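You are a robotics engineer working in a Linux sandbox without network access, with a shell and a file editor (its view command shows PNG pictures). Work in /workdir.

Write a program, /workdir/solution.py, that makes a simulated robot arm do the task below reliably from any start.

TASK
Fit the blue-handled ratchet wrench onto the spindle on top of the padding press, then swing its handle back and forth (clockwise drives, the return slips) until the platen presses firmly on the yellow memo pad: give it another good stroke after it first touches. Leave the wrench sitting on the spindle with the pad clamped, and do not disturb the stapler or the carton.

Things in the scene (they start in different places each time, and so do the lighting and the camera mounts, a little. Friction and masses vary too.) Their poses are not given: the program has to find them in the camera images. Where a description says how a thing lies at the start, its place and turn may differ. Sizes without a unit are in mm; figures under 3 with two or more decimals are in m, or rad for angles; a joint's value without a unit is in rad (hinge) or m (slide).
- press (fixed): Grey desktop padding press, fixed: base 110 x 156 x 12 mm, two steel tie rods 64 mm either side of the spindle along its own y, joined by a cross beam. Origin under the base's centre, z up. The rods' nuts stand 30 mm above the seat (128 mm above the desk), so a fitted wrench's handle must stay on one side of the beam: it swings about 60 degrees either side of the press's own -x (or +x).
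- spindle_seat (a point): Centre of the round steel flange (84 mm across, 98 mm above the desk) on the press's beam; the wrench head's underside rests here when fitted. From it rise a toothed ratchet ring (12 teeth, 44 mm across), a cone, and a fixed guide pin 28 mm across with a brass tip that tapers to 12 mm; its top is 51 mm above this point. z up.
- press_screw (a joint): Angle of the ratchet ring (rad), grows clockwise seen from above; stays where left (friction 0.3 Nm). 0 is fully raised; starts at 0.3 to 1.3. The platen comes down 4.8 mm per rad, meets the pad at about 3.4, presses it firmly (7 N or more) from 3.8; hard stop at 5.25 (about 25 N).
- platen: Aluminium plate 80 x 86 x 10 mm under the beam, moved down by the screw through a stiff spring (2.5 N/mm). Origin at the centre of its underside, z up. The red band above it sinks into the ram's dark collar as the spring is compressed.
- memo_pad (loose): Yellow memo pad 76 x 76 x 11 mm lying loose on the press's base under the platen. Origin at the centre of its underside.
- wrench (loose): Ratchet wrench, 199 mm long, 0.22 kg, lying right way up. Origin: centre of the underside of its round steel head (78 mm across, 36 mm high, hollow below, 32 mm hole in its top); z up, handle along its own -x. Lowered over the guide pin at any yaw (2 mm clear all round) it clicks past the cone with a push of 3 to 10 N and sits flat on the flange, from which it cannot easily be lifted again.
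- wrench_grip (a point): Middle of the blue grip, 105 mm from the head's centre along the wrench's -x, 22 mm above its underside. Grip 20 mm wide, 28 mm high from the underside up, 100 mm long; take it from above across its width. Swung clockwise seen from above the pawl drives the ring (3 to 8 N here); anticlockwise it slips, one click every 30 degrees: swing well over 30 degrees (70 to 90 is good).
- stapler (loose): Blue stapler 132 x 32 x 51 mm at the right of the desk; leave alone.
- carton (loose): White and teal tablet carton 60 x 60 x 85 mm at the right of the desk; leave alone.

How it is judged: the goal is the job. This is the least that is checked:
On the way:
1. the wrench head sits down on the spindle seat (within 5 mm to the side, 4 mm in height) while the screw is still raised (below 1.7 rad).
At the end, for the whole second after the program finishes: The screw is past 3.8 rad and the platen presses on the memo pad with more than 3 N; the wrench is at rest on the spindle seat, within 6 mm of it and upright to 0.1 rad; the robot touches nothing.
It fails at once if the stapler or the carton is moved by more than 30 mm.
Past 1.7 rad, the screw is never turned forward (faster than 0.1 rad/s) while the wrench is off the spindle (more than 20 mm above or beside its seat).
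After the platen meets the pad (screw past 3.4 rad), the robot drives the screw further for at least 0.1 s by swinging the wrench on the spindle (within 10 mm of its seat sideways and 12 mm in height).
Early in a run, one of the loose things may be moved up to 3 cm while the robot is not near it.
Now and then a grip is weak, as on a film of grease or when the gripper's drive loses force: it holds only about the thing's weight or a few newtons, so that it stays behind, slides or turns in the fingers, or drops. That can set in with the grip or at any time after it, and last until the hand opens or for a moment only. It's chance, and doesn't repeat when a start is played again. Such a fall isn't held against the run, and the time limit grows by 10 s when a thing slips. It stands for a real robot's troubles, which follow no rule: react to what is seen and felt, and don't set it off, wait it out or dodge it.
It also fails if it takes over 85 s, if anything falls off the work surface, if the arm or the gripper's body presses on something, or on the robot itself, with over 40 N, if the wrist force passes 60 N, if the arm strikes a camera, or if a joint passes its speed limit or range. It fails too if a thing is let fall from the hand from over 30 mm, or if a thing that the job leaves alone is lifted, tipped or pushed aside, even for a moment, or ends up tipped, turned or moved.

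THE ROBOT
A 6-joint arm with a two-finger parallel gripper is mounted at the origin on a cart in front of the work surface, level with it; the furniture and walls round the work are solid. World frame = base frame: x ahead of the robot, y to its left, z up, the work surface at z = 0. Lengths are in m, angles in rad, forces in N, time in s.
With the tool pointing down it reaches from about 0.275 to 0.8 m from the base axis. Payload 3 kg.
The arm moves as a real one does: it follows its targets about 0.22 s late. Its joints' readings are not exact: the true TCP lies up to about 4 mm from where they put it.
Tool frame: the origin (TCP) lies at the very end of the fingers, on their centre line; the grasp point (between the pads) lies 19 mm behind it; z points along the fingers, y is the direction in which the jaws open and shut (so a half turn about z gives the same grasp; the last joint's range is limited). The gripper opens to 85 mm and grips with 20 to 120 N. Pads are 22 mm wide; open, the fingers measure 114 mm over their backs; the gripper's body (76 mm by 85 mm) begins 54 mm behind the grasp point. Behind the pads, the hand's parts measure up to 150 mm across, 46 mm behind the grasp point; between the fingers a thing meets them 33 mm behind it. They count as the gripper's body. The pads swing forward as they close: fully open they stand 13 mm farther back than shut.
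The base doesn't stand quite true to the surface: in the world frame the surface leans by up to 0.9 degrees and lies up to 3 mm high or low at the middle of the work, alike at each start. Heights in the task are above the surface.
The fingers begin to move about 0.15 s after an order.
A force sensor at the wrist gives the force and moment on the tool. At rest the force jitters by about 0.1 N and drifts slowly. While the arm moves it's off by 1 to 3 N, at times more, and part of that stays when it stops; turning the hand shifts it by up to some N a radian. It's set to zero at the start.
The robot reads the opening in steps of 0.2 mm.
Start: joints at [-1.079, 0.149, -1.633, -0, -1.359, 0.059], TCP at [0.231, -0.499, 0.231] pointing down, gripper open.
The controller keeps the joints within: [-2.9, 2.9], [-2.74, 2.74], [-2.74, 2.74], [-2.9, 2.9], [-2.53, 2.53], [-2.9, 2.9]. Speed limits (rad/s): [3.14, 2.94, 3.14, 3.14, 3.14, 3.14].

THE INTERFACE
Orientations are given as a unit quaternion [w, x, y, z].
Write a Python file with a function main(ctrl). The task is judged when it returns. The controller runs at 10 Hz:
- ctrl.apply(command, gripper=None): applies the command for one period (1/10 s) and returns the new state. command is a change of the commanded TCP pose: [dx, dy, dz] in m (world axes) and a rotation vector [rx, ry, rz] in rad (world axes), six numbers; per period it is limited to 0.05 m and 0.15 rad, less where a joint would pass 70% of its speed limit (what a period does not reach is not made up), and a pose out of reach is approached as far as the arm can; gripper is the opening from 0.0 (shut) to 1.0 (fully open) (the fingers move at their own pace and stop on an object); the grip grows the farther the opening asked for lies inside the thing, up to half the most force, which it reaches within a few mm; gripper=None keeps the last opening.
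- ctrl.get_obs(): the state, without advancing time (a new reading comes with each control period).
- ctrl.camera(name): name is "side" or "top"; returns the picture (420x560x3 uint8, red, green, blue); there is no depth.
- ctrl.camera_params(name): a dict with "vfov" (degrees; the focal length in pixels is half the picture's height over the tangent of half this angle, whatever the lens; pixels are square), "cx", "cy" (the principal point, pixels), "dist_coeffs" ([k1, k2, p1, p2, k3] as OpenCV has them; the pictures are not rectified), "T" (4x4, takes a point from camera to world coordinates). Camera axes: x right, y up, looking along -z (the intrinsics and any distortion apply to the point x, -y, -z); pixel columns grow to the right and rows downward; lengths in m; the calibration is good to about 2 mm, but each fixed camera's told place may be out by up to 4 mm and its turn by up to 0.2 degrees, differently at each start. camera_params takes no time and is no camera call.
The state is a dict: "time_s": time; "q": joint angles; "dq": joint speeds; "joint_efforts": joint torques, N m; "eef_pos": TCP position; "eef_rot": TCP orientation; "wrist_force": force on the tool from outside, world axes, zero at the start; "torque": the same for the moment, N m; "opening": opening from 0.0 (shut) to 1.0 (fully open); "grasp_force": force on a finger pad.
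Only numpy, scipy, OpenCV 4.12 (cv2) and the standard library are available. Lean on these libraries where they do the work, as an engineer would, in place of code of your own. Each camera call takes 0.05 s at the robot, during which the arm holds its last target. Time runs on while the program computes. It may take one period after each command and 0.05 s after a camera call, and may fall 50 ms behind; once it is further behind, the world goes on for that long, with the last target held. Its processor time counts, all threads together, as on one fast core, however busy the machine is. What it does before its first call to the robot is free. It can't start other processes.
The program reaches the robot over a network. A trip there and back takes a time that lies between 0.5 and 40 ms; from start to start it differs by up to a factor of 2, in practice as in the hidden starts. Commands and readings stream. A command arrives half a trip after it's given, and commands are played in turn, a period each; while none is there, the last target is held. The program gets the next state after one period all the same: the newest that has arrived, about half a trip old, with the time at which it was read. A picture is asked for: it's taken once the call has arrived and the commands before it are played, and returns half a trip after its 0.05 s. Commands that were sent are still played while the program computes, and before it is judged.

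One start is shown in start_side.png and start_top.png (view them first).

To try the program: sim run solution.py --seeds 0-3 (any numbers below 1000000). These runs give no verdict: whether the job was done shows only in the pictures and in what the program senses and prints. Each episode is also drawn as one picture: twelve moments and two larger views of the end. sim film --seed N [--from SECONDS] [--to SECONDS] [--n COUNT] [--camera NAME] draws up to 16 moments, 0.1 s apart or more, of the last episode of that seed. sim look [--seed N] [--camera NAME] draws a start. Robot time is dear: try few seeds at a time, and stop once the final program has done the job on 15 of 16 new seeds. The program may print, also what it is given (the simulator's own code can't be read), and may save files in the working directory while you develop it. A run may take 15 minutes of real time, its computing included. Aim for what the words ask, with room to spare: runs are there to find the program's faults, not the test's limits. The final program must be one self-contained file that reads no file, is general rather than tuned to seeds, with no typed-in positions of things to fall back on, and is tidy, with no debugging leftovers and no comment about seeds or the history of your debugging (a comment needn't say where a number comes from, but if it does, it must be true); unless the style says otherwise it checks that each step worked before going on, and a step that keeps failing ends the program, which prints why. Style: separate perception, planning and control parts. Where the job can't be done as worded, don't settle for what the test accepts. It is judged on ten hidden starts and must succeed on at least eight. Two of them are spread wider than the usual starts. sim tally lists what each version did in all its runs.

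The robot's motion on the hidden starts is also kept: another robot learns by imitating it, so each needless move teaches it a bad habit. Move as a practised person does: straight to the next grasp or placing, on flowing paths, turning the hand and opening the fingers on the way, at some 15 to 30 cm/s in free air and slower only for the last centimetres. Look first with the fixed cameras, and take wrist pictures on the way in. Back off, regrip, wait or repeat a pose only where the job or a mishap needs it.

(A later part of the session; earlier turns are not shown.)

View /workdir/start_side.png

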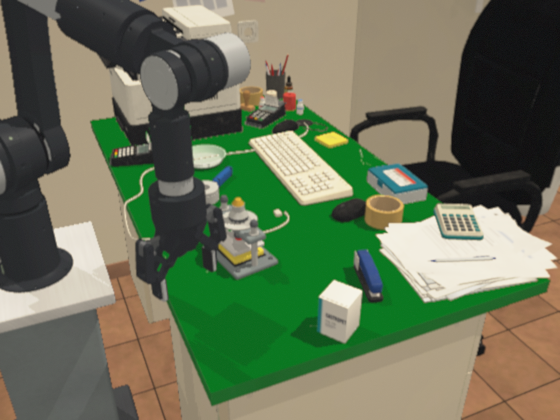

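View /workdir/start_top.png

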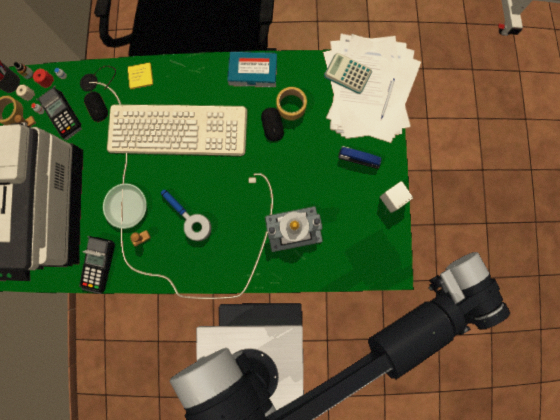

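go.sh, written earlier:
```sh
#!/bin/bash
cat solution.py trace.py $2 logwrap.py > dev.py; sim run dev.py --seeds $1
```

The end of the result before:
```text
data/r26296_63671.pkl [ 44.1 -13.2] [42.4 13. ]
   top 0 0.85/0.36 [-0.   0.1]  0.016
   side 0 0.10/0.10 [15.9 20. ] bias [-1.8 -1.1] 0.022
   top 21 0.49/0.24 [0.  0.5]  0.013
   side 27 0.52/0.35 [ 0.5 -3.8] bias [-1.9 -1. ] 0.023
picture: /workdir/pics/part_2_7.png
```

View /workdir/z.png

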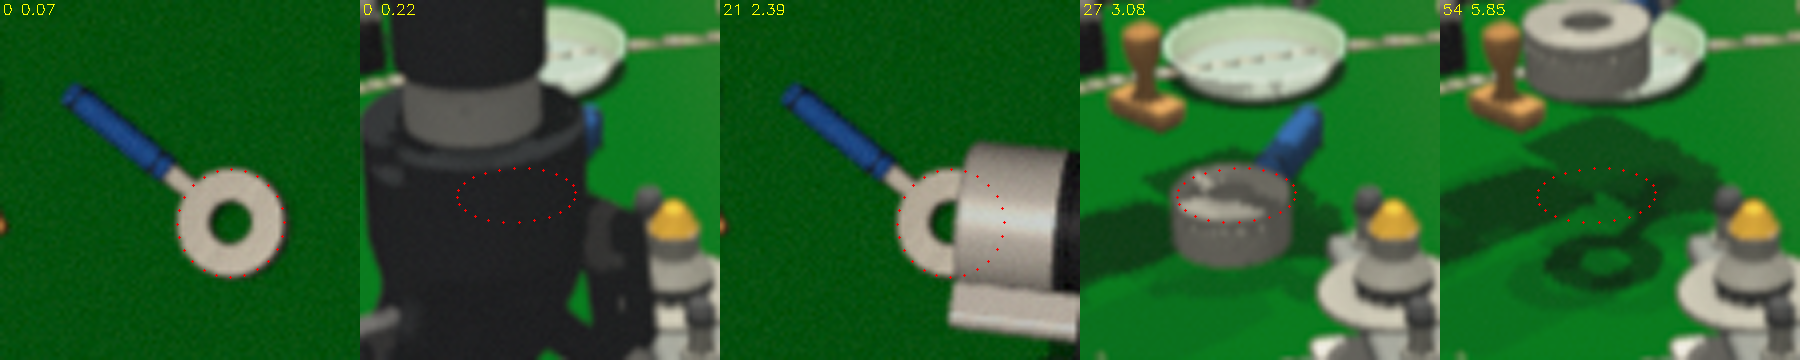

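```bash
cd /workdir && wc -l solution.py && cat solution.py
```

View /workdir/pics/part_2_7.png

```text
969 solution.py
"""Fit the ratchet wrench on the padding press and ratchet the platen onto the memo pad.

Perception finds the press and the wrench in the two fixed cameras, planning chooses the
grasp, the side of the beam and the paths, and control carries them out with force feedback.
Units are m, rad, N and s. A heading is the direction from the wrench's head to its handle.
"""
from collections import namedtuple
from functools import cached_property

import cv2
import numpy as np
from scipy import ndimage
from scipy.spatial.transform import Rotation

# The things
HEAD_R, HOLE_R, HEAD_H = 0.039, 0.016, 0.036
GRIP_FROM, GRIP_TO, GRIP_W, GRIP_H, GRIP_Z = 0.055, 0.160, 0.020, 0.031, 0.022
BASE_HALF, BASE_Z = (0.055, 0.078), 0.010
SEAT_Z, FLANGE_R = 0.098, 0.042
PIN_R, TIP_R, BRASS_Z, PIN_TOP = 0.014, 0.006, 0.134, 0.149
PRESS_R, CARTON_H, STAPLER_H = 0.09, 0.085, 0.051
TOOTH = np.radians(30)
SCREW_START, SCREW_TOUCH = (0.3, 1.3), 3.4

# The robot
PERIOD, CAMERA_PAUSE, FULL_OPENING = 0.1, 0.07, 0.085
REACH = (0.30, 0.765)
LAST_JOINT_RANGE, WRIST_SIDE_OFFSET = 2.84, 0.0325
SENSOR_TO_PADS = 0.16

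# How the job is done
SPEED, TURN_SPEED = 0.28, 1.3
GRASP_Z, HOVER_Z = 0.011, 0.165
OPEN, LOOSE = 0.050, 0.024
HALF_SWING = np.radians(46)
GOOD_STROKE, FINAL_TURN = 2 * TOOTH, 1.3  # screw turn in one stroke; aim past the touch
JAM_TORQUE = 1.3
NOSE_DOWN = np.radians(1)
MAX_TRIES = 5

Press = namedtuple("Press", "xy yaw")
Wrench = namedtuple("Wrench", "xy heading")


class Mishap(Exception):
    """A step went wrong in a way that can be put right."""


class Slipped(Mishap):
    """The wrench is still between the fingers, but no longer as it was taken."""


class Failure(Exception):
    """The job cannot go on."""


def unit(angle):
    return np.stack([np.cos(angle), np.sin(angle)], -1)


def wrap(angle):
    return (angle + np.pi) % (2 * np.pi) - np.pi


def at_height(xy, z):
    return np.concatenate([xy, np.full(np.shape(xy)[:-1] + (1,), z)], -1)


def grid(*axes):
    return np.stack(np.meshgrid(*axes, indexing="ij"), -1)


def span(half, step):
    return np.arange(-half, half + step / 2, step)


def circle(radius, z, count=40):
    return at_height(radius * unit(np.linspace(0, 2 * np.pi, count, endpoint=False)), z)


def wrench_turn(heading, droop=0.0):
    """Orientation of a wrench whose head hangs down by the angle droop."""
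    return Rotation.from_euler("ZY", [heading + np.pi, droop])


# ------------------------------------------------------------------------------ perception

CELL = 0.003
DESK = grid(np.arange(0.22, 0.85, CELL), np.arange(-0.60, 0.55, CELL))
WRENCH_SEEN = 0.3


class View:
    """One picture with its camera model. The bias is a known error of the model in pixels."""

    def __init__(self, image, params):
        self.image = image.astype(np.float32)
        self.pose = np.asarray(params["T"], float)
        self.focal = image.shape[0] / 2 / np.tan(np.radians(params["vfov"]) / 2)
        self.centre = np.array([params["cx"], params["cy"]])
        self.distortion = np.asarray(params["dist_coeffs"], float)
        self.bias = np.zeros(2)

    def project(self, points):
        local = (points - self.pose[:3, 3]) @ self.pose[:3, :3]
        x, y = -local[..., 0] / local[..., 2], local[..., 1] / local[..., 2]
        k1, k2, p1, p2, k3 = self.distortion
        r2 = x * x + y * y
        radial = 1 + r2 * (k1 + r2 * (k2 + r2 * k3))
        u = x * radial + 2 * p1 * x * y + p2 * (r2 + 2 * x * x)
        v = y * radial + 2 * p2 * x * y + p1 * (r2 + 2 * y * y)
        return np.stack([u, v], -1) * self.focal + self.centre + self.bias

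    def colours(self, xy, z):
        return sample(self.image, self.project(at_height(xy, z)))

    @cached_property
    def edges(self):
        """Direction of the colour edge at each pixel as (cos 2a, sin 2a), scaled by its clarity."""
        gx, gy = (cv2.Scharr(self.image, -1, dx, 1 - dx, scale=1 / 32) for dx in (1, 0))
        xx, yy, xy, light = (cv2.transform(a, np.ones((1, 3))) for a in (gx * gx, gy * gy, gx * gy, self.image))
        strength = np.sqrt(xx + yy) + 1e-3
        scale = strength * (strength + 0.02 * light + 3)
        return np.dstack([(xx - yy) / scale, 2 * xy / scale])

    def outline(self, points, count):
        """Evenly spaced pixels on a convex body's outline, and the outward normals there."""
        hull = cv2.convexHull(self.project(points).astype(np.float32))[:, 0]
        hull = np.vstack([hull, hull[:1]])
        length = np.r_[0, np.cumsum(np.linalg.norm(np.diff(hull, axis=0), axis=1))]
        along = np.linspace(0, length[-1], count, endpoint=False)
        pixels = np.c_[np.interp(along, length, hull[:, 0]), np.interp(along, length, hull[:, 1])]
        tangent = np.roll(pixels, -1, 0) - np.roll(pixels, 1, 0)
        return pixels, tangent[:, ::-1] * [1, -1] / np.linalg.norm(tangent, axis=1, keepdims=True)

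    def edge_fit(self, points, count, shifts):
        """For each pixel shift, how well the picture's edges run along the outline (up to 1)."""
        pixels, outward = self.outline(points, count)
        expected = unit(2 * np.arctan2(outward[:, 1], outward[:, 0]))
        return np.tensordot(sample(self.edges, pixels + shifts[..., None, :]), expected) / count

    def contrast_fit(self, contrast, points, count, shifts):
        """For each pixel shift, the mean contrast(inside, outside) across the outline."""
        pixels, outward = self.outline(points, count)
        pixels = pixels + shifts[..., None, :]
        inside, outside = (sample(self.image, pixels + side * outward) for side in (-1, 1))
        return np.maximum(contrast(inside, outside), 0).mean(-1)


def sample(image, pixels):
    rows = pixels.astype(np.float32).reshape(-1, pixels.shape[-2], 2)
    values = cv2.remap(image, rows, None, cv2.INTER_LINEAR)
    return values.reshape(pixels.shape[:-1] + image.shape[2:])


def ramp(value, low, high):
    return np.clip((value - low) / (high - low), 0, 1)


def green(colours):
    r, g, b = np.moveaxis(colours, -1, 0)
    return ramp((g - np.maximum(r, b)) / (g + 5), 0.15, 0.45)


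def blue(colours):
    r, g, b = np.moveaxis(colours, -1, 0)
    return ramp((b - np.maximum(r, 0.7 * g)) / (b + 15), 0.15, 0.45)


def brass(colours):
    r, g, b = np.moveaxis(colours, -1, 0)
    return ramp((np.minimum(r, 1.5 * g) - b) / (r + 15), 0.35, 0.6) * (r > g)


def grey(colours):
    r, g, b = np.moveaxis(colours, -1, 0)
    high, low = np.maximum(np.maximum(r, g), b), np.minimum(np.minimum(r, g), b)
    return ramp(low / (high + 5), 0.35, 0.6) * ramp(high, 30, 55)


def lighter(a, b):
    return np.tanh(4 * (a[..., 0] - b[..., 0]) / (a[..., 0] + b[..., 0] + 40))


def ring_mean(desk_map, inner, outer):
    cells = np.arange(-int(outer / CELL), int(outer / CELL) + 1)
    radius = CELL * np.linalg.norm(grid(cells, cells), axis=-1)
    kernel = ((radius >= inner) & (radius <= outer)).astype(np.float32)
    return cv2.filter2D(desk_map.astype(np.float32), -1, kernel / kernel.sum())


def peak_centre(places, scores, share=0.85):
    """Weighted mean of the places that score nearly the most."""
    weight = np.maximum(scores - share * scores.max(), 0) + 1e-12
    return np.tensordot(weight, places, weight.ndim) / weight.sum()


def find_press(top):
    """The brass tip in its grey surround gives the place, the base's outline the turn."""
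    colours = top.colours(DESK, BRASS_Z)
    score = ring_mean(brass(colours), 0, 0.011) * ring_mean(grey(colours), 0.020, 0.036)
    if score.max() < 0.55:
        return None
    xy = DESK[np.unravel_index(score.argmax(), score.shape)]
    patch = xy + grid(span(0.02, 0.001), span(0.02, 0.001))
    xy = peak_centre(patch, brass(top.colours(patch, BRASS_Z)), share=0)

    yaws = np.radians(np.arange(-90.0, 90.0))
    along, across = unit(yaws)[:, None], unit(yaws + np.pi / 2)[:, None]

    def desk_share(margin):
        a, b = np.add(BASE_HALF, margin)
        t = np.linspace(-0.9, 0.9, 15)
        edge = np.vstack([grid([-a, a], t * b).reshape(-1, 2), grid(t * a, [-b, b]).reshape(-1, 2)])
        return green(top.colours(xy + edge[:, :1] * along + edge[:, 1:] * across, BASE_Z)).mean(-1)

    fit = desk_share(0.005) - desk_share(-0.004)
    x, y = peak_centre(unit(2 * yaws), fit)
    return Press(xy, np.arctan2(y, x) / 2)


def find_heading(top, xy, z):
    """Heading of the blue grip from a head at xy, and how well the grip shows (0 to 1)."""
    headings = np.radians(np.arange(0.0, 360.0))
    axis = xy + np.linspace(GRIP_FROM + 0.01, GRIP_TO - 0.01, 14)[:, None] * unit(headings)[:, None]
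    across = unit(headings + np.pi / 2)[:, None]
    stripes = [blue(top.colours(axis + side * across, z + GRIP_Z)).mean(-1)
               for side in (-0.014, -0.007, 0, 0.007, 0.014)]
    fit = np.dot([-1 / 2, 1 / 3, 1 / 3, 1 / 3, -1 / 2], stripes)
    x, y = peak_centre(unit(headings), fit, share=0.7)
    return np.arctan2(y, x), fit.max()


def find_wrench(top):
    """Search the whole desk for a grey ring with a blue grip beside it."""
    steel = grey(top.colours(DESK, HEAD_H))
    ring = ring_mean(steel, 0.020, 0.035) - (ring_mean(steel, 0, 0.012) + ring_mean(steel, 0.046, 0.054)) / 2
    peaks = (ring == ndimage.maximum_filter(ring, 9)) & (ring > 0.45)
    for xy in DESK[peaks][np.argsort(-ring[peaks])[:5]]:
        heading, shown = find_heading(top, xy, 0)
        if shown > 0.45:
            offsets = grid(span(0.006, 0.0005), span(0.006, 0.0005))
            fit = wrench_fit(top, wrench_turn(heading), at_height(xy, 0), at_height(offsets, 0), 0.25)
            xy = xy + peak_centre(offsets, fit, share=0.95)
            return Wrench(xy, find_heading(top, xy, 0)[0])
    return None


def wrench_fit(view, turn, origin, offsets, resolution=0.5):
    """How well the wrench's edges match the picture (0 to 1) when it is moved by each offset."""
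    slope = (view.project(origin + 0.001 * np.eye(3)) - view.project(origin)) / 0.001
    moves = offsets @ slope
    reach = resolution * np.ceil(np.abs(moves).max((*range(moves.ndim - 1),)) / resolution + 1)
    shifts = grid(span(reach[0], resolution), span(reach[1], resolution))

    rim, hole, foot = (origin + turn.apply(circle(*size)) for size in ((HEAD_R, HEAD_H), (HOLE_R, HEAD_H), (HEAD_R, 0)))
    grip = origin + turn.apply(grid([-GRIP_TO, -GRIP_FROM], [-GRIP_W / 2, GRIP_W / 2], [0, GRIP_H]).reshape(-1, 3))
    score = (0.25 * view.edge_fit(rim, 40, shifts) + 0.15 * view.contrast_fit(lighter, rim, 40, shifts)
             + 0.1 * view.edge_fit(hole, 20, shifts) + 0.1 * view.contrast_fit(lambda a, b: lighter(b, a), hole, 20, shifts)
             + 0.2 * view.edge_fit(np.vstack([rim, foot]), 40, shifts)
             + 0.2 * view.contrast_fit(lambda a, b: blue(a) - blue(b), grip, 32, shifts))
    return sample(score.T.astype(np.float32), (moves + reach) / resolution)


def camera_bias(view, press):
    """Pixel shift that makes this camera agree on the spindle's place; None if that is hidden."""
    foot = at_height(press.xy, 0.0015)  # the spindle shows a little high compared with the wrench
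    tip = foot + np.vstack([circle(PIN_R, BRASS_Z), circle(TIP_R, PIN_TOP)])
    shifts = grid(span(8, 0.25), span(8, 0.25))
    fit = (0.5 * view.edge_fit(foot + circle(FLANGE_R, SEAT_Z), 48, shifts)
           + 0.25 * view.edge_fit(tip, 20, shifts) + 0.25 * view.contrast_fit(lambda a, b: brass(a) - brass(b), tip, 20, shifts))
    return peak_centre(shifts, fit, share=0.95) if fit.max() > 0.4 else None


def track_wrench(view, wrench):
    """Where the lying wrench is now, if it may have been shifted; None if it does not show."""
    offsets = grid(span(0.038, 0.001), span(0.038, 0.001))
    fit = wrench_fit(view, wrench_turn(wrench.heading), at_height(wrench.xy, 0), at_height(offsets, 0), 1.0)
    if fit.max() < WRENCH_SEEN:
        return None
    shift = peak_centre(offsets, fit, share=0.95)
    return wrench if np.linalg.norm(shift) < 0.006 else Wrench(wrench.xy + shift, wrench.heading)


def head_error(side, top, turn, origin):
    """Offset of the held wrench from where it is believed to be; None if it does not show there."""
    offsets = grid(span(0.022, 0.0005), span(0.022, 0.0005), span(0.006, 0.0015))
    log_odds = -0.5 * ((offsets / [0.008, 0.008, 0.002]) ** 2).sum(-1)
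    fits = [wrench_fit(view, turn, origin, offsets) for view in (side, top)]
    for fit, weight in zip(fits, (25, 60)):
        if fit.max() > WRENCH_SEEN:
            log_odds += weight * fit
    # The side camera is the one that shows whether the head is at its proper height.
    if fits[0].flat[log_odds.argmax()] < WRENCH_SEEN - 0.05:
        return None
    return peak_centre(offsets, np.exp(log_odds - log_odds.max()), share=0.1)


def hangs_down(view, heading, pivot, arm_length):
    """Whether the picture shows the wrench swung down about the pads rather than level."""
    offsets = at_height(grid(span(0.02, 0.002), span(0.02, 0.002)), 0)
    fits = []
    for droop in np.radians([0, 20, 35, 50, 65]):
        turn = wrench_turn(heading, droop)
        fits.append(wrench_fit(view, turn, pivot + turn.apply([arm_length, 0, -GRIP_Z]), offsets, 1.0).max())
        if fits[0] > WRENCH_SEEN:
            return False
    return max(fits) > max(WRENCH_SEEN - 0.05, fits[0] + 0.08)


def sits_flat(side, press, heading):
    """Whether the wrench lies level on the spindle's seat rather than tipped up on the cone."""
    offsets = grid(span(0.005, 0.001), span(0.003, 0.001), span(0.002, 0.001))
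    fits = []
    for tip in np.radians([0, 12, 20, 28]):
        origin = at_height(press.xy, SEAT_Z + HEAD_R * np.sin(tip))
        fits.append(wrench_fit(side, wrench_turn(heading, -tip), origin, offsets).max())
    return fits[0] > max(0.2, max(fits) - 0.08)


class Clutter:
    """Distances to whatever may stand on the desk as high as the stapler or the carton."""

    def __init__(self, top, wrench):
        local = (DESK - wrench.xy) @ unit(wrench.heading + np.array([0, np.pi / 2])).T
        own = (np.linalg.norm(local, axis=-1) < HEAD_R + 0.008) | (
            (local[..., 0] > 0) & (local[..., 0] < GRIP_TO + 0.008) & (np.abs(local[..., 1]) < GRIP_W))
        taken = ~own & (green(top.colours(DESK, 0)) < 0.5)
        self.distances = []
        for height in (STAPLER_H, CARTON_H):
            taken &= green(top.colours(DESK, height)) < 0.5
            solid = cv2.morphologyEx(taken.astype(np.uint8), cv2.MORPH_OPEN, np.ones((5, 5), np.uint8))
            self.distances.append(CELL * cv2.distanceTransform(1 - solid, cv2.DIST_L2, 5))

    def distance(self, xy, tall):
        return sample(self.distances[tall], ((xy - DESK[0, 0]) / CELL)[..., ::-1])


# -------------------------------------------------------------------------------- planning
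# A hand pose is [x, y, z, yaw, tilt]: the tool points down, tipped by tilt about its own y.

Plan = namedtuple("Plan", "grasp_yaw flip middle fit_heading fit_yaw")


def hand_turn(pose):
    return Rotation.from_euler("ZXY", [pose[3], np.pi, pose[4]])


def neutral_yaw(xy):
< truncated lines 351-664 >
...xis = self.press.xy
        self.look("side")

    def aim_grasp(self):
        self.distance, lean = choose_grip(self.wrench, self.clutter)
        xy = self.wrench.xy + self.distance * unit(self.wrench.heading)
        if self.plan is None:
            self.plan = plan_job(self.arm.pose[3], self.wrench, self.press, self.distance)
        yaw = neutral_yaw(xy) + np.clip(self.plan.grasp_yaw - neutral_yaw(xy), -LAST_JOINT_RANGE, LAST_JOINT_RANGE)
        self.grasp_pose = np.r_[xy, GRASP_Z, yaw, -lean * np.cos(self.plan.flip)]

    def reach(self):
        """Reach for the grip, looking on the way in case the wrench has been shifted."""
        arm, self.plan = self.arm, None
        self.aim_grasp()
        path = reach_path(arm.pose, self.grasp_pose, self.press)

        def within(distance):
            return lambda pose: np.linalg.norm(pose[:3] - self.grasp_pose[:3]) < distance

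        def track(*cameras):
            def look(time):
                seen = next(filter(None, (track_wrench(self.look(name), self.wrench) for name in cameras)), None)
                if seen is not None and seen is not self.wrench:
                    aimed, self.wrench = self.grasp_pose, seen
                    self.aim_grasp()
                    path.add(self.grasp_pose - aimed, time, 0.5)
            return look

        arm.follow(path, OPEN, arm.guard(Mishap("the hand met something on its way to the wrench")),
                   [(within(0.30), track("top")), (within(0.15), track("side", "top"))])
        arm.hold(1)

    def grasp(self):
        arm = self.arm
        self.empty_force = arm.force
        for period in range(8):
            # The pads swing forward as they close: ease the hand up so as not to press on the desk.
            arm.step(self.grasp_pose + rise(0.002 * (period > 0)), 0.0)
            if arm.squeeze > 40:
                break
        if abs(arm.opening - GRIP_W) > 0.005:
            raise Mishap("the fingers did not close on the grip")
        self.check_hold()
        head = at_height(arm.position[:2] - self.distance * unit(self.heading()), 0)
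        self.head_in_hand = arm.turn.inv().apply(head - arm.position)

    def check_present(self):
        if self.arm.opening < GRIP_W - 0.008:
            raise Mishap("the wrench has left the fingers")

    def check_hold(self):
        self.check_present()
        if self.arm.squeeze < 25 or self.arm.opening > GRIP_W + 0.004:
            raise Slipped("the grip has gone weak")

    def over_pin(self, height):
        """Hand pose that puts the underside of the head on the spindle's axis at this height."""
        # A slight tip towards the head makes sure that its far side, with the pawl, goes right down.
        pose = np.r_[0, 0, 0, self.plan.fit_yaw, self.grasp_pose[4] + NOSE_DOWN * np.cos(self.plan.flip)]
        pose[:3] = at_height(self.press.xy, height) - hand_turn(pose).apply(self.head_in_hand)
        return pose

    def head(self):
        return self.arm.position + self.arm.turn.apply(self.head_in_hand)

    def heading(self):
        return self.arm.yaw_near(self.arm.pose[3]) + self.plan.flip

    def wrench_footprint(self):
        along = np.array([-HEAD_R, 0, GRIP_TO / 2, GRIP_TO]) - self.distance
        return grid(along * np.cos(self.plan.flip), [-HEAD_R, HEAD_R]).reshape(-1, 2)

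    def carry(self):
        arm = self.arm
        path = carry_path(arm.pose, self.over_pin(HOVER_Z), self.wrench_footprint(), self.press)
        guard = arm.guard(Slipped("the wrench met something on its way"), self.empty_force)

        def check():
            self.check_hold()
            if self.head()[2] > 0.005:
                guard()

        def nearing_press(pose):
            head = pose[:3] + hand_turn(pose).apply(self.head_in_hand)
            return head[2] > 0.12 and np.linalg.norm(head[:2] - self.press.xy) < 0.19

        def check_level(_):
            side = self.look("side")
            pivot = self.head() + at_height(self.distance * unit(self.heading()), GRIP_Z)
            if hangs_down(side, self.heading(), pivot, self.distance):
                raise Slipped("the wrench has swung down in the fingers")

        arm.follow(path, check=check, looks=[(nearing_press, check_level)])
        arm.hold(2)

    def fit(self):
        """Line the head up on the pin by sight, lower it by feel and loosen the fingers."""
        arm = self.arm
        side, top = self.look("side"), self.look("top")
        self.check_hold()
        error = head_error(side, top, wrench_turn(self.heading(), NOSE_DOWN), self.head())
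        if error is None:
            raise Slipped("the wrench is not where it was in the fingers")
        self.head_in_hand += arm.turn.inv().apply(error * [1, 1, 0])

        rest = arm.force
        pose = self.over_pin(SEAT_Z + 0.020)
        self.axis = pose[:2] - self.distance * unit(self.plan.fit_heading)
        across = (pose - arm.pose) * [1, 1, 0, 1, 1]
        path = Path(arm.pose).add(across, 0, 0.4).add(pose - arm.pose - across, 0, 0.9, 0.4)
        descent = iter(path.at(np.arange(PERIOD, path.duration - 0.15, PERIOD)))
        for _ in range(60):
            push, gap = arm.force - rest, self.head()[2] - SEAT_Z
            if push[2] > 5 and gap > 0.030:
                arm.halt()
                raise Slipped("the head does not go over the pin")
            if (push[2] > 7 and gap < 0.005) or gap < -0.007:
                break
            pose = next(descent, None)
            if pose is None:
                sideways = np.linalg.norm(push[:2])
                yielding = push[:2] * np.clip(1.6e-4 * (sideways - 2.3), 0, 0.001) / max(sideways, 1e-6)
                sinking = np.clip(0.2 * gap, 0.001, 0.003) * np.clip(1 - (push[2] + sideways - 4) / 10, -0.3, 1)
                pose = arm.pose + np.r_[yielding, -sinking, 0, 0]
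            arm.step(pose)
        else:
            raise Mishap("the head sticks on the spindle")

        self.axis = arm.position[:2] - self.distance * unit(self.heading())
        z = arm.position[2] + 0.001
        arm.step(np.r_[arm.pose[:2], z, arm.pose[3:]], LOOSE)
        arm.hold(1)
        for _ in range(2):
            arm.step(self.on_handle(self.plan.fit_heading, z))
        if not sits_flat(self.look("side"), self.press, self.heading()):
            raise Mishap("the wrench does not sit flat on the seat")

    def on_handle(self, heading, z):
        return np.r_[self.axis + self.distance * unit(heading), z, heading - self.plan.flip, 0]

    def ratchet(self):
        """Swing the handle, held loosely, until the screw is a good stroke past the touch.

        The wrench is all but balanced on the flange's edge, and a handle that is dragged down
        lifts the pawl off its ring. So the hand rises a little whenever it bears on the
        handle, and sinks again in the idle start of each driving stroke.
        """
        arm, screw = self.arm, self.screw
        z, rest = arm.pose[2], arm.moment
        idle = 2 * HALF_SWING - GOOD_STROKE
        for _ in range(10):
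            wanted = min(FINAL_TURN - screw.past_touch(), GOOD_STROKE)
            clicks = np.ceil(wanted / TOOTH - 1e-6) * TOOTH
            start, end = clicks + idle - HALF_SWING, clicks - wanted - HALF_SWING
            if not self.swing([start], [z + 0.004], 1.35, rest):
                raise Mishap("the handle does not swing back")
            before = screw.driven
            if not self.swing([start - 0.1, start - 0.45, end], z + np.array([0.004, -0.004, -0.004 + 0.004 * wanted]),
                              1.1, rest):
                if screw.past_touch() < 0.4:
                    raise Mishap("the handle is blocked")
                print("The screw is at its stop.")
                return
            last = wanted < GOOD_STROKE or screw.past_touch() + screw.heading - end > GOOD_STROKE
            if last or screw.driven - before < 0.05:
                for _ in range(3):
                    arm.hold(1)
                    self.feel_handle(rest)
                if screw.driven - before < 0.05:
                    raise Mishap("the pawl does not catch")
                if last and (screw.driven - before > wanted - 0.2 or screw.past_touch() > GOOD_STROKE):
                    return
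        raise Failure("the platen does not reach the pad")

    def swing(self, angles, heights, speed, rest):
        """Swing the handle through angles from the middle of its range; False if it is stopped."""
        arm, middle = self.arm, self.plan.middle
        start = arm.pose[3] + self.plan.flip - middle
        change = angles[-1] - start
        if abs(change) < 0.05:
            return True
        swept, heights = np.abs(np.r_[start, angles] - start), np.r_[arm.pose[2], heights]
        path = Path([0]).add([change], 0, abs(change) / speed + 0.4, 0.4)
        for angle, in path.at(np.arange(PERIOD, path.duration + PERIOD / 2, PERIOD)):
            z = np.interp(abs(angle), swept, heights)
            arm.step(self.on_handle(middle + start + angle, z))
            if abs(self.feel_handle(rest)) > JAM_TORQUE:
                eased = self.on_handle(self.heading() - 0.08 * np.sign(change), z)
                for _ in range(3):
                    arm.step(eased)
                return False
        return True

    def feel_handle(self, rest):
        """Torque about the spindle, from the wrist's moment, which is steadier than its force."""
        moment, heading = self.arm.moment - rest, self.heading()
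        torque = moment[2] + self.distance * (moment[:2] @ unit(heading)) / SENSOR_TO_PADS
        lag = (self.arm.opening - LOOSE) / 2 / self.distance  # if the fingers are forced apart
        self.screw.feel(heading - self.plan.middle + lag, torque)
        return torque

    def let_go(self):
        heading = self.heading()
        self.arm.hold(2, LOOSE + 0.012)
        self.arm.move(self.arm.pose + rise(0.07))
        if not sits_flat(self.look("side"), self.press, heading):
            raise Mishap("the wrench has not stayed on the seat")
        print(f"Done: the screw is about {self.screw.past_touch():.1f} rad past the platen's first touch.")

    def lay_down(self):
        """Lay a slipped wrench back where it was and open; returns the step to go on with.

        The hand comes down on an arc that lets a hanging head settle flat without jamming.
        """
        arm, goal = self.arm, self.grasp_pose
        radius, steepest = self.distance + HEAD_R + 0.015, np.radians(55)
        towards_head = -unit(goal[3] + self.plan.flip)
        barely_lifted = arm.pose[2] < GRASP_Z + 0.04

        def on_arc(angle):
            return goal + np.r_[radius * (1 - np.cos(angle)) * towards_head, radius * np.sin(angle), 0, 0]

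        try:
            if np.linalg.norm(arm.pose[:2] - goal[:2]) > 0.02:
                over = np.r_[on_arc(steepest)[:2], HOVER_Z + 0.08, goal[3:]]
                path = carry_path(arm.pose, over, self.wrench_footprint(), self.press, sag=0.07)
                arm.follow(path.add(on_arc(steepest) - over, path.duration - 0.4, 1.2), check=self.check_present)
            else:
                steepest = np.arcsin(np.clip((arm.pose[2] - GRASP_Z) / radius, 0.02, np.sin(steepest)))
            offset = arm.pose - on_arc(steepest)
            arc = Path([steepest]).add([-steepest], 0, 0.3 + 2.2 * steepest)
            for angle, in arc.at(np.arange(PERIOD, arc.duration + 0.25, PERIOD)):
                arm.step(on_arc(angle) + offset * angle / steepest)
                self.check_present()
                if np.linalg.norm(arm.force - self.empty_force) > 30:
                    arm.halt()
                    return self.find_again()
        except Mishap as mishap:
            print(f"Mishap: {mishap}.")
            return self.find_again()
        arm.hold(4, OPEN)
        if barely_lifted:
            return self.grasp
        arm.move(arm.pose + rise(0.13))
        laid = Wrench(goal[:2] + self.distance * towards_head, goal[3] + self.plan.flip)
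        self.wrench = track_wrench(self.look("side"), laid)
        return self.find_again() if self.wrench is None else self.reach

    def find_again(self):
        """Open, draw back out of the top camera's way and look; returns the step to go on with."""
        arm = self.arm
        arm.hold(3, OPEN)
        away = np.r_[self.home[:2] - arm.pose[:2], 0, self.home[3] - arm.pose[3], 0]
        away *= min(0.4 / max(np.linalg.norm(away[:2]), 1e-6), 1)
        up = np.r_[0, 0, self.home[2] - arm.pose[2], 0, -arm.pose[4]]
        delay = max(0.1, (PIN_TOP - arm.pose[2]) / SPEED + 0.3)
        arm.follow(Path(arm.pose).add(up, 0, travel_time(up)).add(away, delay, travel_time(away)))
        while True:
            top = self.look("top")
            heading, shown = find_heading(top, self.press.xy, SEAT_Z - 0.01)
            if shown > 0.7:
                self.wrench = Wrench(self.press.xy, heading)
                return self.press_home
            self.wrench = find_wrench(top)
            if self.wrench is not None:
                return self.reach
            if np.allclose(arm.pose, self.home, atol=1e-3):
                raise Failure("the wrench is lost, or does not lie flat")
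            arm.move(self.home)

    def press_home(self):
        """Push a wrench that hangs on the spindle down with the fingertips; take its handle again."""
        arm, heading = self.arm, self.wrench.heading
        flip = 0.0 if abs(wrap(heading - self.press.yaw)) < np.pi / 2 else np.pi
        middle = self.press.yaw + flip
        heading = middle + wrap(heading - middle)
        self.plan = self.plan._replace(flip=flip, middle=middle)

        def over_rim(z):
            """Over the raised side of the head, which moves outwards as it comes down."""
            radius = np.interp(z, [PIN_TOP - 0.007, PIN_TOP + 0.016], [0.032, 0.018])
            return np.r_[self.axis - radius * unit(heading), z, heading - flip, 0]

        if not sits_flat(self.look("side"), self.press, heading):
            arm.move(over_rim(PIN_TOP + 0.035), opening=0.0)
            arm.hold(2)
            rest = arm.force
            for _ in range(40):
                push, gap = arm.force - rest, arm.position[2] - SEAT_Z - HEAD_H
                if (push[2] > 7 and gap < 0.008) or gap < -0.008 or np.linalg.norm(push) > 22:
                    break
                arm.step(over_rim(arm.pose[2] - np.clip(0.12 * gap, 0.0008, 0.003)))
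            arm.halt()
            arm.move(np.r_[arm.pose[:2], PIN_TOP + 0.03, arm.pose[3:]])
        goal = self.on_handle(heading, SEAT_Z + GRASP_Z)
        arm.follow(reach_path(arm.pose, goal, self.press), OPEN, arm.guard(Mishap("the hand met the handle")))
        arm.hold(5, LOOSE)
        if not sits_flat(self.look("side"), self.press, self.heading()):
            raise Mishap("the wrench does not sit flat on the seat")


def main(ctrl):
    try:
        Job(ctrl).run()
    except Failure as failure:
        print(f"Stopped: {failure}.")
```

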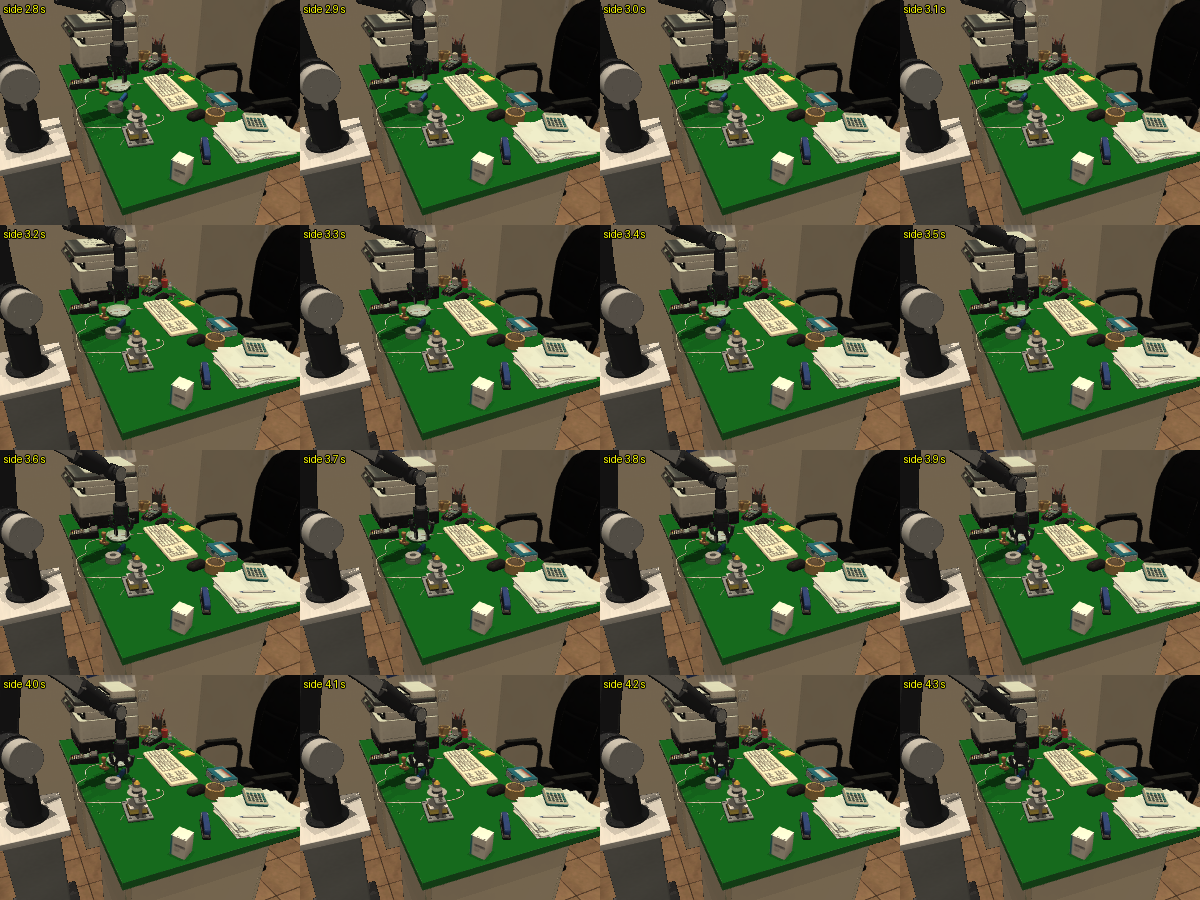

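```bash
cd /workdir && sed -n 340,668p solution.py
```

```bash
cd /workdir && cat go.sh trace.py logwrap.py hardstop.py dump.py t5.py ed.py; ls data | tail -30; ls
```

```text
# A hand pose is [x, y, z, yaw, tilt]: the tool points down, tipped by tilt about its own y.

Plan = namedtuple("Plan", "grasp_yaw flip middle fit_heading fit_yaw")


def hand_turn(pose):
    return Rotation.from_euler("ZXY", [pose[3], np.pi, pose[4]])


def neutral_yaw(xy):
    """The hand's yaw at which the last joint is in the middle of its range."""
    return np.arctan2(xy[1], xy[0]) + np.arcsin(WRIST_SIDE_OFFSET / np.linalg.norm(xy))


def choose_grip(wrench, clutter):
    """Distance from the head at which to grasp, and the hand's lean along the handle.

    Near the head and upright is best, unless the hand needs more room.
    """
    axes = unit(wrench.heading + np.array([0, np.pi / 2]))
    fingers, knuckles, body = (
        grid(np.linspace(-a, a, 5), np.linspace(-b, b, 15)).reshape(-1, 2) @ axes
        for a, b in ((0.014, 0.055), (0.018, 0.068), (0.038, 0.043)))
    distance, lean = grid(np.arange(0.080, 0.131, 0.005), np.radians([0, -10, 10, -20, 20])).reshape(-1, 2).T

    def room(part, height, tall):
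        centres = wrench.xy + (distance + (height - GRASP_Z) * np.tan(lean))[:, None] * axes[0]
        return clutter.distance(centres[:, None] + part, tall)

    rooms = np.hstack([room(fingers, STAPLER_H, False), room(fingers, STAPLER_H, True),
                       room(knuckles, CARTON_H, True), room(body, CARTON_H, True)])
    merit = np.minimum(rooms.min(1), 0.015) - 0.03 * (rooms < 0.002).mean(1) - 0.1 * distance - 0.015 * np.abs(lean)
    return distance[merit.argmax()], lean[merit.argmax()]


def plan_job(hand_yaw, wrench, press, distance):
    """Choose the side of the beam and the way round of the hand that need the least turning."""
    grasp_neutral = neutral_yaw(wrench.xy + distance * unit(wrench.heading))
    options = []
    for middle, flip in ((press.yaw, 0.0), (press.yaw + np.pi, np.pi)):
        swing = middle + HALF_SWING * np.linspace(-1, 1, 9)
        radii = np.linalg.norm(press.xy + distance * unit(swing), axis=1)
        out_of_reach = max(0, REACH[0] - radii.min(), radii.max() - REACH[1])
        joint = wrap(wrench.heading - flip - grasp_neutral)
        askew = max(0, abs(joint) - LAST_JOINT_RANGE)
        grasp_yaw = grasp_neutral + np.clip(joint, -LAST_JOINT_RANGE, LAST_JOINT_RANGE)
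        # With the handle towards the robot's left, the arm hides the head from neither camera.
        fit_heading = max(swing[[0, -1]], key=np.sin)
        fit_yaw = fit_heading - flip
        cost = 0.5 * abs(grasp_yaw - hand_yaw) + abs(fit_yaw - grasp_yaw) + 30 * askew + 400 * out_of_reach
        options.append((cost, Plan(grasp_yaw, flip, middle, fit_heading, fit_yaw)))
    return min(options)[1]


class Path:
    """A sum of smooth moves from a start pose; moves that overlap in time round the corners."""

    def __init__(self, start):
        self.start, self.moves = np.array(start, float), []

    def add(self, change, begin, duration, blend=0.6):
        self.moves.append((np.asarray(change, float), begin, duration, min(blend, duration / 2)))
        return self

    @property
    def duration(self):
        return max(begin + duration for _, begin, duration, _ in self.moves)

    def at(self, time):
        pose = self.start
        for change, begin, duration, blend in self.moves:
            t = np.clip(np.asarray(time) - begin, 0, duration)
            done = self._run_up(t, blend) - self._run_up(t - duration + blend, blend)
            pose = pose + np.multiply.outer(done / (duration - blend), change)
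        return pose

    @staticmethod
    def _run_up(t, blend):
        """Distance gone when the speed rises smoothly from 0 to 1 within the time blend."""
        s = np.clip(t, 0, blend)
        return s / 2 - blend / (2 * np.pi) * np.sin(np.pi * s / blend) + np.maximum(t - blend, 0)


def rise(height):
    return np.array([0, 0, height, 0, 0])


def travel_time(change, speed=SPEED):
    return max(np.linalg.norm(change[:3]) / speed, abs(change[3]) / TURN_SPEED) + 0.55


def direct_path(start, goal, speed=SPEED):
    return Path(start).add(goal - start, 0, travel_time(goal - start, speed))


def keeps_clear(path, footprint, press, end, sag=0.0):
    """Whether the hand passes over the press and the clutter, except straight above the pose end."""
    poses = path.at(np.arange(0, path.duration, 0.05))
    along, across = unit(poses[:, 3])[:, None], unit(poses[:, 3] + np.pi / 2)[:, None]

    def corners(xy, x_axis, y_axis):
        return xy + footprint[:, :1] * x_axis + footprint[:, 1:] * y_axis

    points = corners(poses[:, None, :2], along, across)
    near_press = np.linalg.norm(points - press.xy, axis=-1).min(1) < PRESS_R + 0.025
    floor = sag + np.where(near_press, PIN_TOP + 0.02, CARTON_H + 0.03)
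    above_end = np.linalg.norm(points - corners(end[:2], unit(end[3]), unit(end[3] + np.pi / 2)), axis=-1).max(1) < 0.008
    return bool(np.all(above_end | (poses[:, 2] >= floor)))


def reach_path(start, goal, press):
    """Quickest flowing path of the empty hand that comes straight down on the goal."""
    footprint = grid([-0.03, 0.03], [-0.06, 0, 0.06]).reshape(-1, 2)
    paths = []
    for via in np.arange(0.15, 0.26, 0.025):
        across = np.r_[goal[:2], via, goal[3:]] - start
        t_across, t_down = travel_time(across), travel_time(rise(via - goal[2]), 0.2) + 0.1
        for overlap in np.arange(0.9, -0.05, -0.1):
            path = Path(start).add(across, 0, t_across)
            path.add(rise(goal[2] - via), max(t_across - overlap, 0), t_down)
            if keeps_clear(path, footprint, press, goal):
                paths.append(path)
                break
    if not paths:
        raise Failure("there is no clear way to the wrench")
    return min(paths, key=lambda path: path.duration)


def carry_path(start, goal, footprint, press, sag=0.0):
    """Lift, and set off towards the goal as early as the things around allow."""
    lift = rise(goal[2] - start[2])
    for delay in np.arange(0.2, 1.6, 0.1):
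        path = Path(start).add(lift, 0, travel_time(lift, 0.25))
        path.add(goal - start - lift, delay, travel_time(goal - start - lift))
        if keeps_clear(path, footprint, press, start, sag):
            break
    return path


class Screw:
    """Follows the screw's angle from the handle's swing and the torque that it takes.

    The pawl's catch shows as a step in the torque, which gives the angle driven. Once the
    platen is on the pad the torque grows from stroke to stroke, which gives the start angle.
    """
    CATCH_TORQUE = 0.22
    GROWTH = 0.27  # share by which the torque grows per rad past the touch
    NOISE = 0.04

    def __init__(self):
        self.driven = 0.0
        self.tooth = None  # heading at which the pawl bears on the tooth it last drove
        self.strokes = []
        self.heading, self.caught = None, False

    def feel(self, heading, torque):
        previous, self.heading = self.heading, heading
        if previous is None:
            return
        if heading > previous + 0.01:
            self.caught = False
        elif heading < previous and torque > self.CATCH_TORQUE:
            if self.caught:
                if previous - heading > 0.015:
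                    self.strokes[-1].append((heading, self.driven + self.tooth - heading, torque))
            elif previous - heading > 0.01:
                catch = heading
                if self.tooth is not None:
                    catch = self.tooth + TOOTH * round((catch - self.tooth) / TOOTH)
                self.tooth, self.caught = catch, True
                self.strokes.append([])
            if self.caught:
                self.driven += self.tooth - heading
                self.tooth = heading

    def start_angle(self):
        """Mean of the start angles, weighted by how well each explains the torques felt."""
        starts = np.arange(0, 1.7, 0.02)
        misfit = ((starts - np.clip(starts, *SCREW_START)) / 0.08) ** 2
        strokes = [np.array(stroke[::-1]).T for stroke in self.strokes if len(stroke) > 2]
        for heading in np.arange(-HALF_SWING, HALF_SWING, 0.1):
            felt = np.array([(np.interp(heading, h, driven), np.interp(heading, h, torque))
                             for h, driven, torque in strokes if h[0] <= heading <= h[-1]])
            if len(felt) > 1:
                squeeze = np.maximum(starts[:, None] + felt[:, 0] - SCREW_TOUCH, 0)
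                unloaded = np.log(felt[:, 1] / (1 + self.GROWTH * squeeze))
                misfit += len(felt) * unloaded.var(1) / self.NOISE ** 2
        return np.average(starts, weights=np.exp((misfit.min() - misfit) / 2))

    def past_touch(self):
        return self.start_angle() + self.driven - SCREW_TOUCH


# --------------------------------------------------------------------------------- control

class Arm:
    """Keeps the commanded hand pose and gives the readings."""

    def __init__(self, ctrl):
        self.ctrl = ctrl
        self.state = ctrl.get_obs()
        self.pose = np.r_[self.position, self.yaw_near(neutral_yaw(self.position[:2])), 0.0]

    @property
    def position(self):
        return np.array(self.state["eef_pos"])

    @property
    def turn(self):
        return Rotation.from_quat(np.roll(self.state["eef_rot"], -1))

    @property
    def force(self):
        return np.array(self.state["wrist_force"])

    @property
    def moment(self):
        return np.array(self.state["torque"])

    @property
    def opening(self):
        return self.state["opening"] * FULL_OPENING

    @property
    def squeeze(self):
        return self.state["grasp_force"]

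    def yaw_near(self, yaw):
        x, y, _ = self.turn.apply([1, 0, 0])
        return yaw + wrap(np.arctan2(y, x) - yaw)

    def step(self, pose, opening=None):
        """Command one period towards the pose, staying inside the controller's own limits."""
        change = pose - self.pose
        last_joint = abs(neutral_yaw(pose[:2]) - neutral_yaw(self.pose[:2]) - change[3])
        excess = max(1, np.linalg.norm(change[:3]) / 0.048, np.linalg.norm(change[3:]) / 0.148, last_joint / 0.2)
        pose = self.pose + change / excess
        turn = (hand_turn(pose) * hand_turn(self.pose).inv()).as_rotvec()
        gripper = None if opening is None else opening / FULL_OPENING
        self.state = self.ctrl.apply(np.r_[pose[:3] - self.pose[:3], turn], gripper=gripper)
        self.pose = pose

    def hold(self, periods, opening=None):
        for _ in range(periods):
            self.step(self.pose, opening)

    def halt(self):
        """Take back the part of the command that the arm has not yet followed."""
        self.step(np.r_[self.position, self.yaw_near(self.pose[3]), self.pose[4]])

    def follow(self, path, opening=None, check=None, looks=()):
        """Play a path. Each look is a pair (is it due at this pose, what to do then)."""
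        time, looks = 0.0, list(looks)
        while time < path.duration - 1e-6 or np.abs(path.at(time) - self.pose).max() > 1e-6:
            time += PERIOD
            look = looks.pop(0)[1] if looks and looks[0][0](path.at(time)) else None
            if look:
                time += CAMERA_PAUSE
            self.step(path.at(time), opening)
            if check:
                check()
            if look:
                look(time)

    def move(self, goal, speed=SPEED, **options):
        self.follow(direct_path(self.pose, goal, speed), **options)

    def guard(self, mishap, rest=None):
        """A check that stops the arm and raises the mishap when something pushes on the hand."""
        rest = self.force if rest is None else rest

        def check():
            if np.linalg.norm(self.force - rest) > 12:
                self.halt()
                raise mishap
        return check


class Job:
    """The steps of the task, each with its check, and the ways to recover."""

    def __init__(self, ctrl):
        self.ctrl, self.arm = ctrl, Arm(ctrl)
        self.home = self.arm.pose.copy()
        self.press = self.side_bias = self.wrench = self.clutter = None
        self.plan = self.distance = self.grasp_pose = self.empty_force = None
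        self.head_in_hand = None  # the head's centre in the tool frame
        self.axis = None  # the spindle's place as the arm's own readings have it
        self.screw = Screw()

    def look(self, name):
        view = View(self.ctrl.camera(name), self.ctrl.camera_params(name))
        self.arm.state = self.ctrl.get_obs()
        if name == "side":
            if self.side_bias is None:
                self.side_bias = camera_bias(view, self.press)
            if self.side_bias is not None:
                view.bias = self.side_bias
        return view

    def run(self):
        self.survey()
        resume = self.reach
        steps = [self.reach, self.grasp, self.carry, self.fit, self.ratchet, self.let_go]
        for _ in range(MAX_TRIES):
            try:
                if resume == self.press_home:
                    self.press_home()
                    resume = self.ratchet
                for step in steps[steps.index(resume):]:
                    step()
                return
            except Mishap as mishap:
                print(f"Mishap: {mishap}.")
                resume = self.lay_down() if isinstance(mishap, Slipped) else self.find_again()
        raise Failure(f"the job went wrong {MAX_TRIES} times")

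    def survey(self):
        top = self.look("top")
        self.press, self.wrench = find_press(top), find_wrench(top)
        if self.press is None or self.wrench is None:
            raise Failure(f"the {'press' if self.press is None else 'wrench'} is not to be seen")
        self.clutter = Clutter(top, self.wrench)
        self.axis = self.press.xy
        self.look("side")

    def aim_grasp(self):
        self.distance, lean = choose_grip(self.wrench, self.clutter)
        xy = self.wrench.xy + self.distance * unit(self.wrench.heading)
```

```text
#!/bin/bash
cat solution.py trace.py $2 logwrap.py > dev.py; sim run dev.py --seeds $1

def _traced(name, show):
    f=globals()[name]
    def g(*a,**k):
        r=f(*a,**k); LOG.put('call',name,LOG.n,[x for x in a if isinstance(x,(np.ndarray,float,Rotation))]); print(name,show(r,*a)); return r
    globals()[name]=g
_wf=wrench_fit; _fits=[]
def wrench_fit(*a,**k):
    r=_wf(*a,**k); _fits.append(round(float(r.max()),2)); return r
def _pop():
    r=list(_fits); _fits.clear(); return r
_traced('find_wrench',lambda r,*a:(r,_pop()))
_traced('find_press',lambda r,*a:r)
_traced('plan_job',lambda r,*a:(np.array(r),a[3]))
_traced('track_wrench',lambda r,v,w:('top' if v.pose[2,3]>1 else 'side',None if r is None else r.xy-w.xy,_pop()))
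for _n in ('head_error','hangs_down','sits_flat'): _traced(_n,lambda r,*a:(r,_pop()))
_r=Job.ratchet
def _ratchet(s):
    print('seat gap %.4f'%(s.head()[2]-SEAT_Z),'off',s.head()[:2]-s.press.xy, 'grasp',s.grasp_pose)
    try: _r(s)
    finally:
        print('start %.2f driven %.2f'%(s.screw.start_angle(),s.screw.driven))
        LOG.put('screw',s.screw.strokes,s.screw.driven)
        for k in s.screw.strokes:
            if k: print('   %.2f'%k[-1][1],np.round(np.array(k)[:,2],2))
Job.ratchet=_ratchet

import pickle as _pk, time as _tm
class _Log:
    def __init__(s, c):
        s.c=c; s.n=0
        key=int(abs(float(c.camera_params('top')['T'][0][3]))*1e7)%100000
        name=f'/workdir/data/r{int(_tm.time())%100000}_{key}.pkl'; print('log',name)
        s.f=open(name,'wb'); s.put('params',{n:c.camera_params(n) for n in('top','side')})
    def put(s,*a): _pk.dump(a,s.f); s.f.flush()
    def apply(s, cmd, gripper=None):
        gripper=HOOK(s,gripper) if 'HOOK' in globals() else gripper
        o=s.c.apply(cmd, gripper=gripper); s.n+=1; s.put('step',np.array(cmd,float),gripper,o); return o
    def get_obs(s): return s.c.get_obs()
    def camera(s,n):
        im=s.c.camera(n); s.put('pic',n,s.n,im,s.c.get_obs()); return im
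    def camera_params(s,n): return s.c.camera_params(n)
_main=main
_print=print
def main(ctrl):
    L=_Log(ctrl); globals()['LOG']=L
    np.set_printoptions(precision=4,suppress=True,linewidth=200)
    globals()['print']=lambda *a: _print(f'[{L.n} {ctrl.get_obs()["time_s"]:.1f}s]',*a)
    _main(L)

_r2=Job.ratchet
def _ratchet2(s):
    rest=s.arm.moment; _r2(s); arm=s.arm; z=arm.pose[2]; m=s.plan.middle; d0=s.screw.driven; est=s.screw.start_angle()
    def feel():
        M=arm.moment-rest; h=s.heading(); t=M[2]+s.distance*(M[:2]@unit(h))/SENSOR_TO_PADS; s.screw.feel(h-m,t); return t
    for _ in range(2):
        a=arm.pose[3]+s.plan.flip-m
        for u in .5-.5*np.cos(np.linspace(0,np.pi,17)[1:]): arm.step(s.on_handle(m+a+u*(HALF_SWING-a),z)); feel()
        H=[]
        for a in np.r_[np.linspace(HALF_SWING,HALF_SWING-.4,5),np.arange(HALF_SWING-.44,-HALF_SWING,-.045),[-HALF_SWING]*3]:
            arm.step(s.on_handle(m+a,z)); t=feel(); H.append((s.screw.driven,t))
            if t>1.12:
                for _ in range(3): arm.step(s.on_handle(s.heading()+.08,z))
                H=np.array(H); knee=H[-1,0]-(H[-1,1]-.78)/6.5
                print('TRUTH start %.2f est %.2f final %.2f'%(5.25-knee,est,5.25-knee+d0),H[-6:].T); LOG.put('truth',5.25-knee); return
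Job.ratchet=_ratchet2
import pickle,sys,numpy as np
np.set_printoptions(precision=2,suppress=True,linewidth=220,floatmode='fixed')
d=__import__('rd').load(sys.argv[1]); a,b=int(sys.argv[2]),int(sys.argv[3])
p=np.array([0.2306,-0.4990,0.2307])
for i,(c,g,o) in enumerate(d['steps']):
    p=p+c[:3]; q=o['eef_rot']
    if a<=i<b: print(i,'%.2f'%o['time_s'],'cmd',p*1e3,'pos',o['eef_pos']*1e3,'yaw %.1f'%np.degrees(2*np.arctan2(q[2],q[1])),'F',o['wrist_force'],'M',o['torque'],'op %.1f gf %.0f'%(o['opening']*85,o['grasp_force']))
from solution import *
import pickle,time
np.set_printoptions(precision=3,suppress=True,linewidth=200)
P=pickle.load(open('data/start_0.pkl','rb'))['top'][1]
home=np.array([.2306,-.499,.2307,-1.138,0]); R=[];tiles=[]
for s in range(120):
    im=cv2.imread(f'looks/top_{s}.png'); v=View(im[...,::-1],P)
    t=time.time(); w=find_wrench(v); p=find_press(v); c=Clutter(v,w); D,lean=choose_grip(w,c); pl=plan_job(home[3],w,p,D); t1=time.time()
    g=np.r_[w.xy+D*unit(w.heading),GRASP_Z,pl.grasp_yaw,0]; path=reach_path(home,g,p); t2=time.time()
    ax=unit(w.heading+np.array([0,np.pi/2])); kn=grid(np.linspace(-.018,.018,5),np.linspace(-.072,.072,15)).reshape(-1,2)@ax+g[:2]
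    room=c.distance(kn[None],True).min()
    R.append([D,lean,room,pl.flip,pl.grasp_yaw,pl.fit_yaw-pl.grasp_yaw,wrap(w.heading-pl.flip-pl.grasp_yaw),path.duration,np.degrees(p.yaw),t1-t,t2-t1])
    if D>.081 or lean:
        print(s,np.array(R[-1])); K=3; big=cv2.resize(im,None,fx=K,fy=K,interpolation=cv2.INTER_CUBIC)
        for u in v.project(at_height(kn,.085)): cv2.circle(big,tuple(np.round((u+.5)*K).astype(int)),1,(0,0,255),-1)
        a=(v.project(g[:3])*K).astype(int); t=big[a[1]-150:a[1]+150,a[0]-150:a[0]+150].copy(); cv2.putText(t,str(s),(2,14),0,.5,(255,255,255)); tiles.append(t)
R=np.array(R); print(R.min(0),R.mean(0),R.max(0),sep='\n')
while len(tiles)%6: tiles.append(tiles[0]*0)
cv2.imwrite('z.png',np.vstack([np.hstack(tiles[i:i+6]) for i in range(0,len(tiles),6)]))
s=open('solution.py').read()
def rep(a,b):
    global s
    assert s.count(a)==1,(s.count(a),a); s=s.replace(a,b)
def between(a,b,new):
    global s
    i=s.index(a); j=s.index(b,i); s=s[:i]+new+s[j:]
def save(): open('solution.py','w').write(s)
r24587_22683.pkl
r24587_45296.pkl
r25123_44453.pkl
r25123_45296.pkl
r25123_63194.pkl
r25123_89441.pkl
r25199_45296.pkl
r25281_44453.pkl
r25281_63194.pkl
r25281_89441.pkl
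r25282_99952.pkl
r26255_63194.pkl
r26296_63462.pkl
r26296_63671.pkl
r26296_86618.pkl
r26296_89506.pkl
r26331_24433.pkl
run_24398_78720.pkl
start_0.pkl
start_1.pkl
data
dev.py
dump.py
ed.py
go.sh
hardstop.py
logwrap.py
looks
m_side.png
m_top.png
m_top2.png
p1.py
p2.py
perc.py
perc2.py
pics
pics.py
plot.py
probe0.py
probe1.py
probe2.py
rd.py
solution.py
start_side.png
start_top.png
t10.py
t11.py
t12.py
t2.py
t3.py
t4.py
t5.py
t6.py
t7.py
t8.py
t9.py
t_perc.py
trace.py
v1.py
z.png
z0.png
z1.png
z_side.png
z_top.png
```

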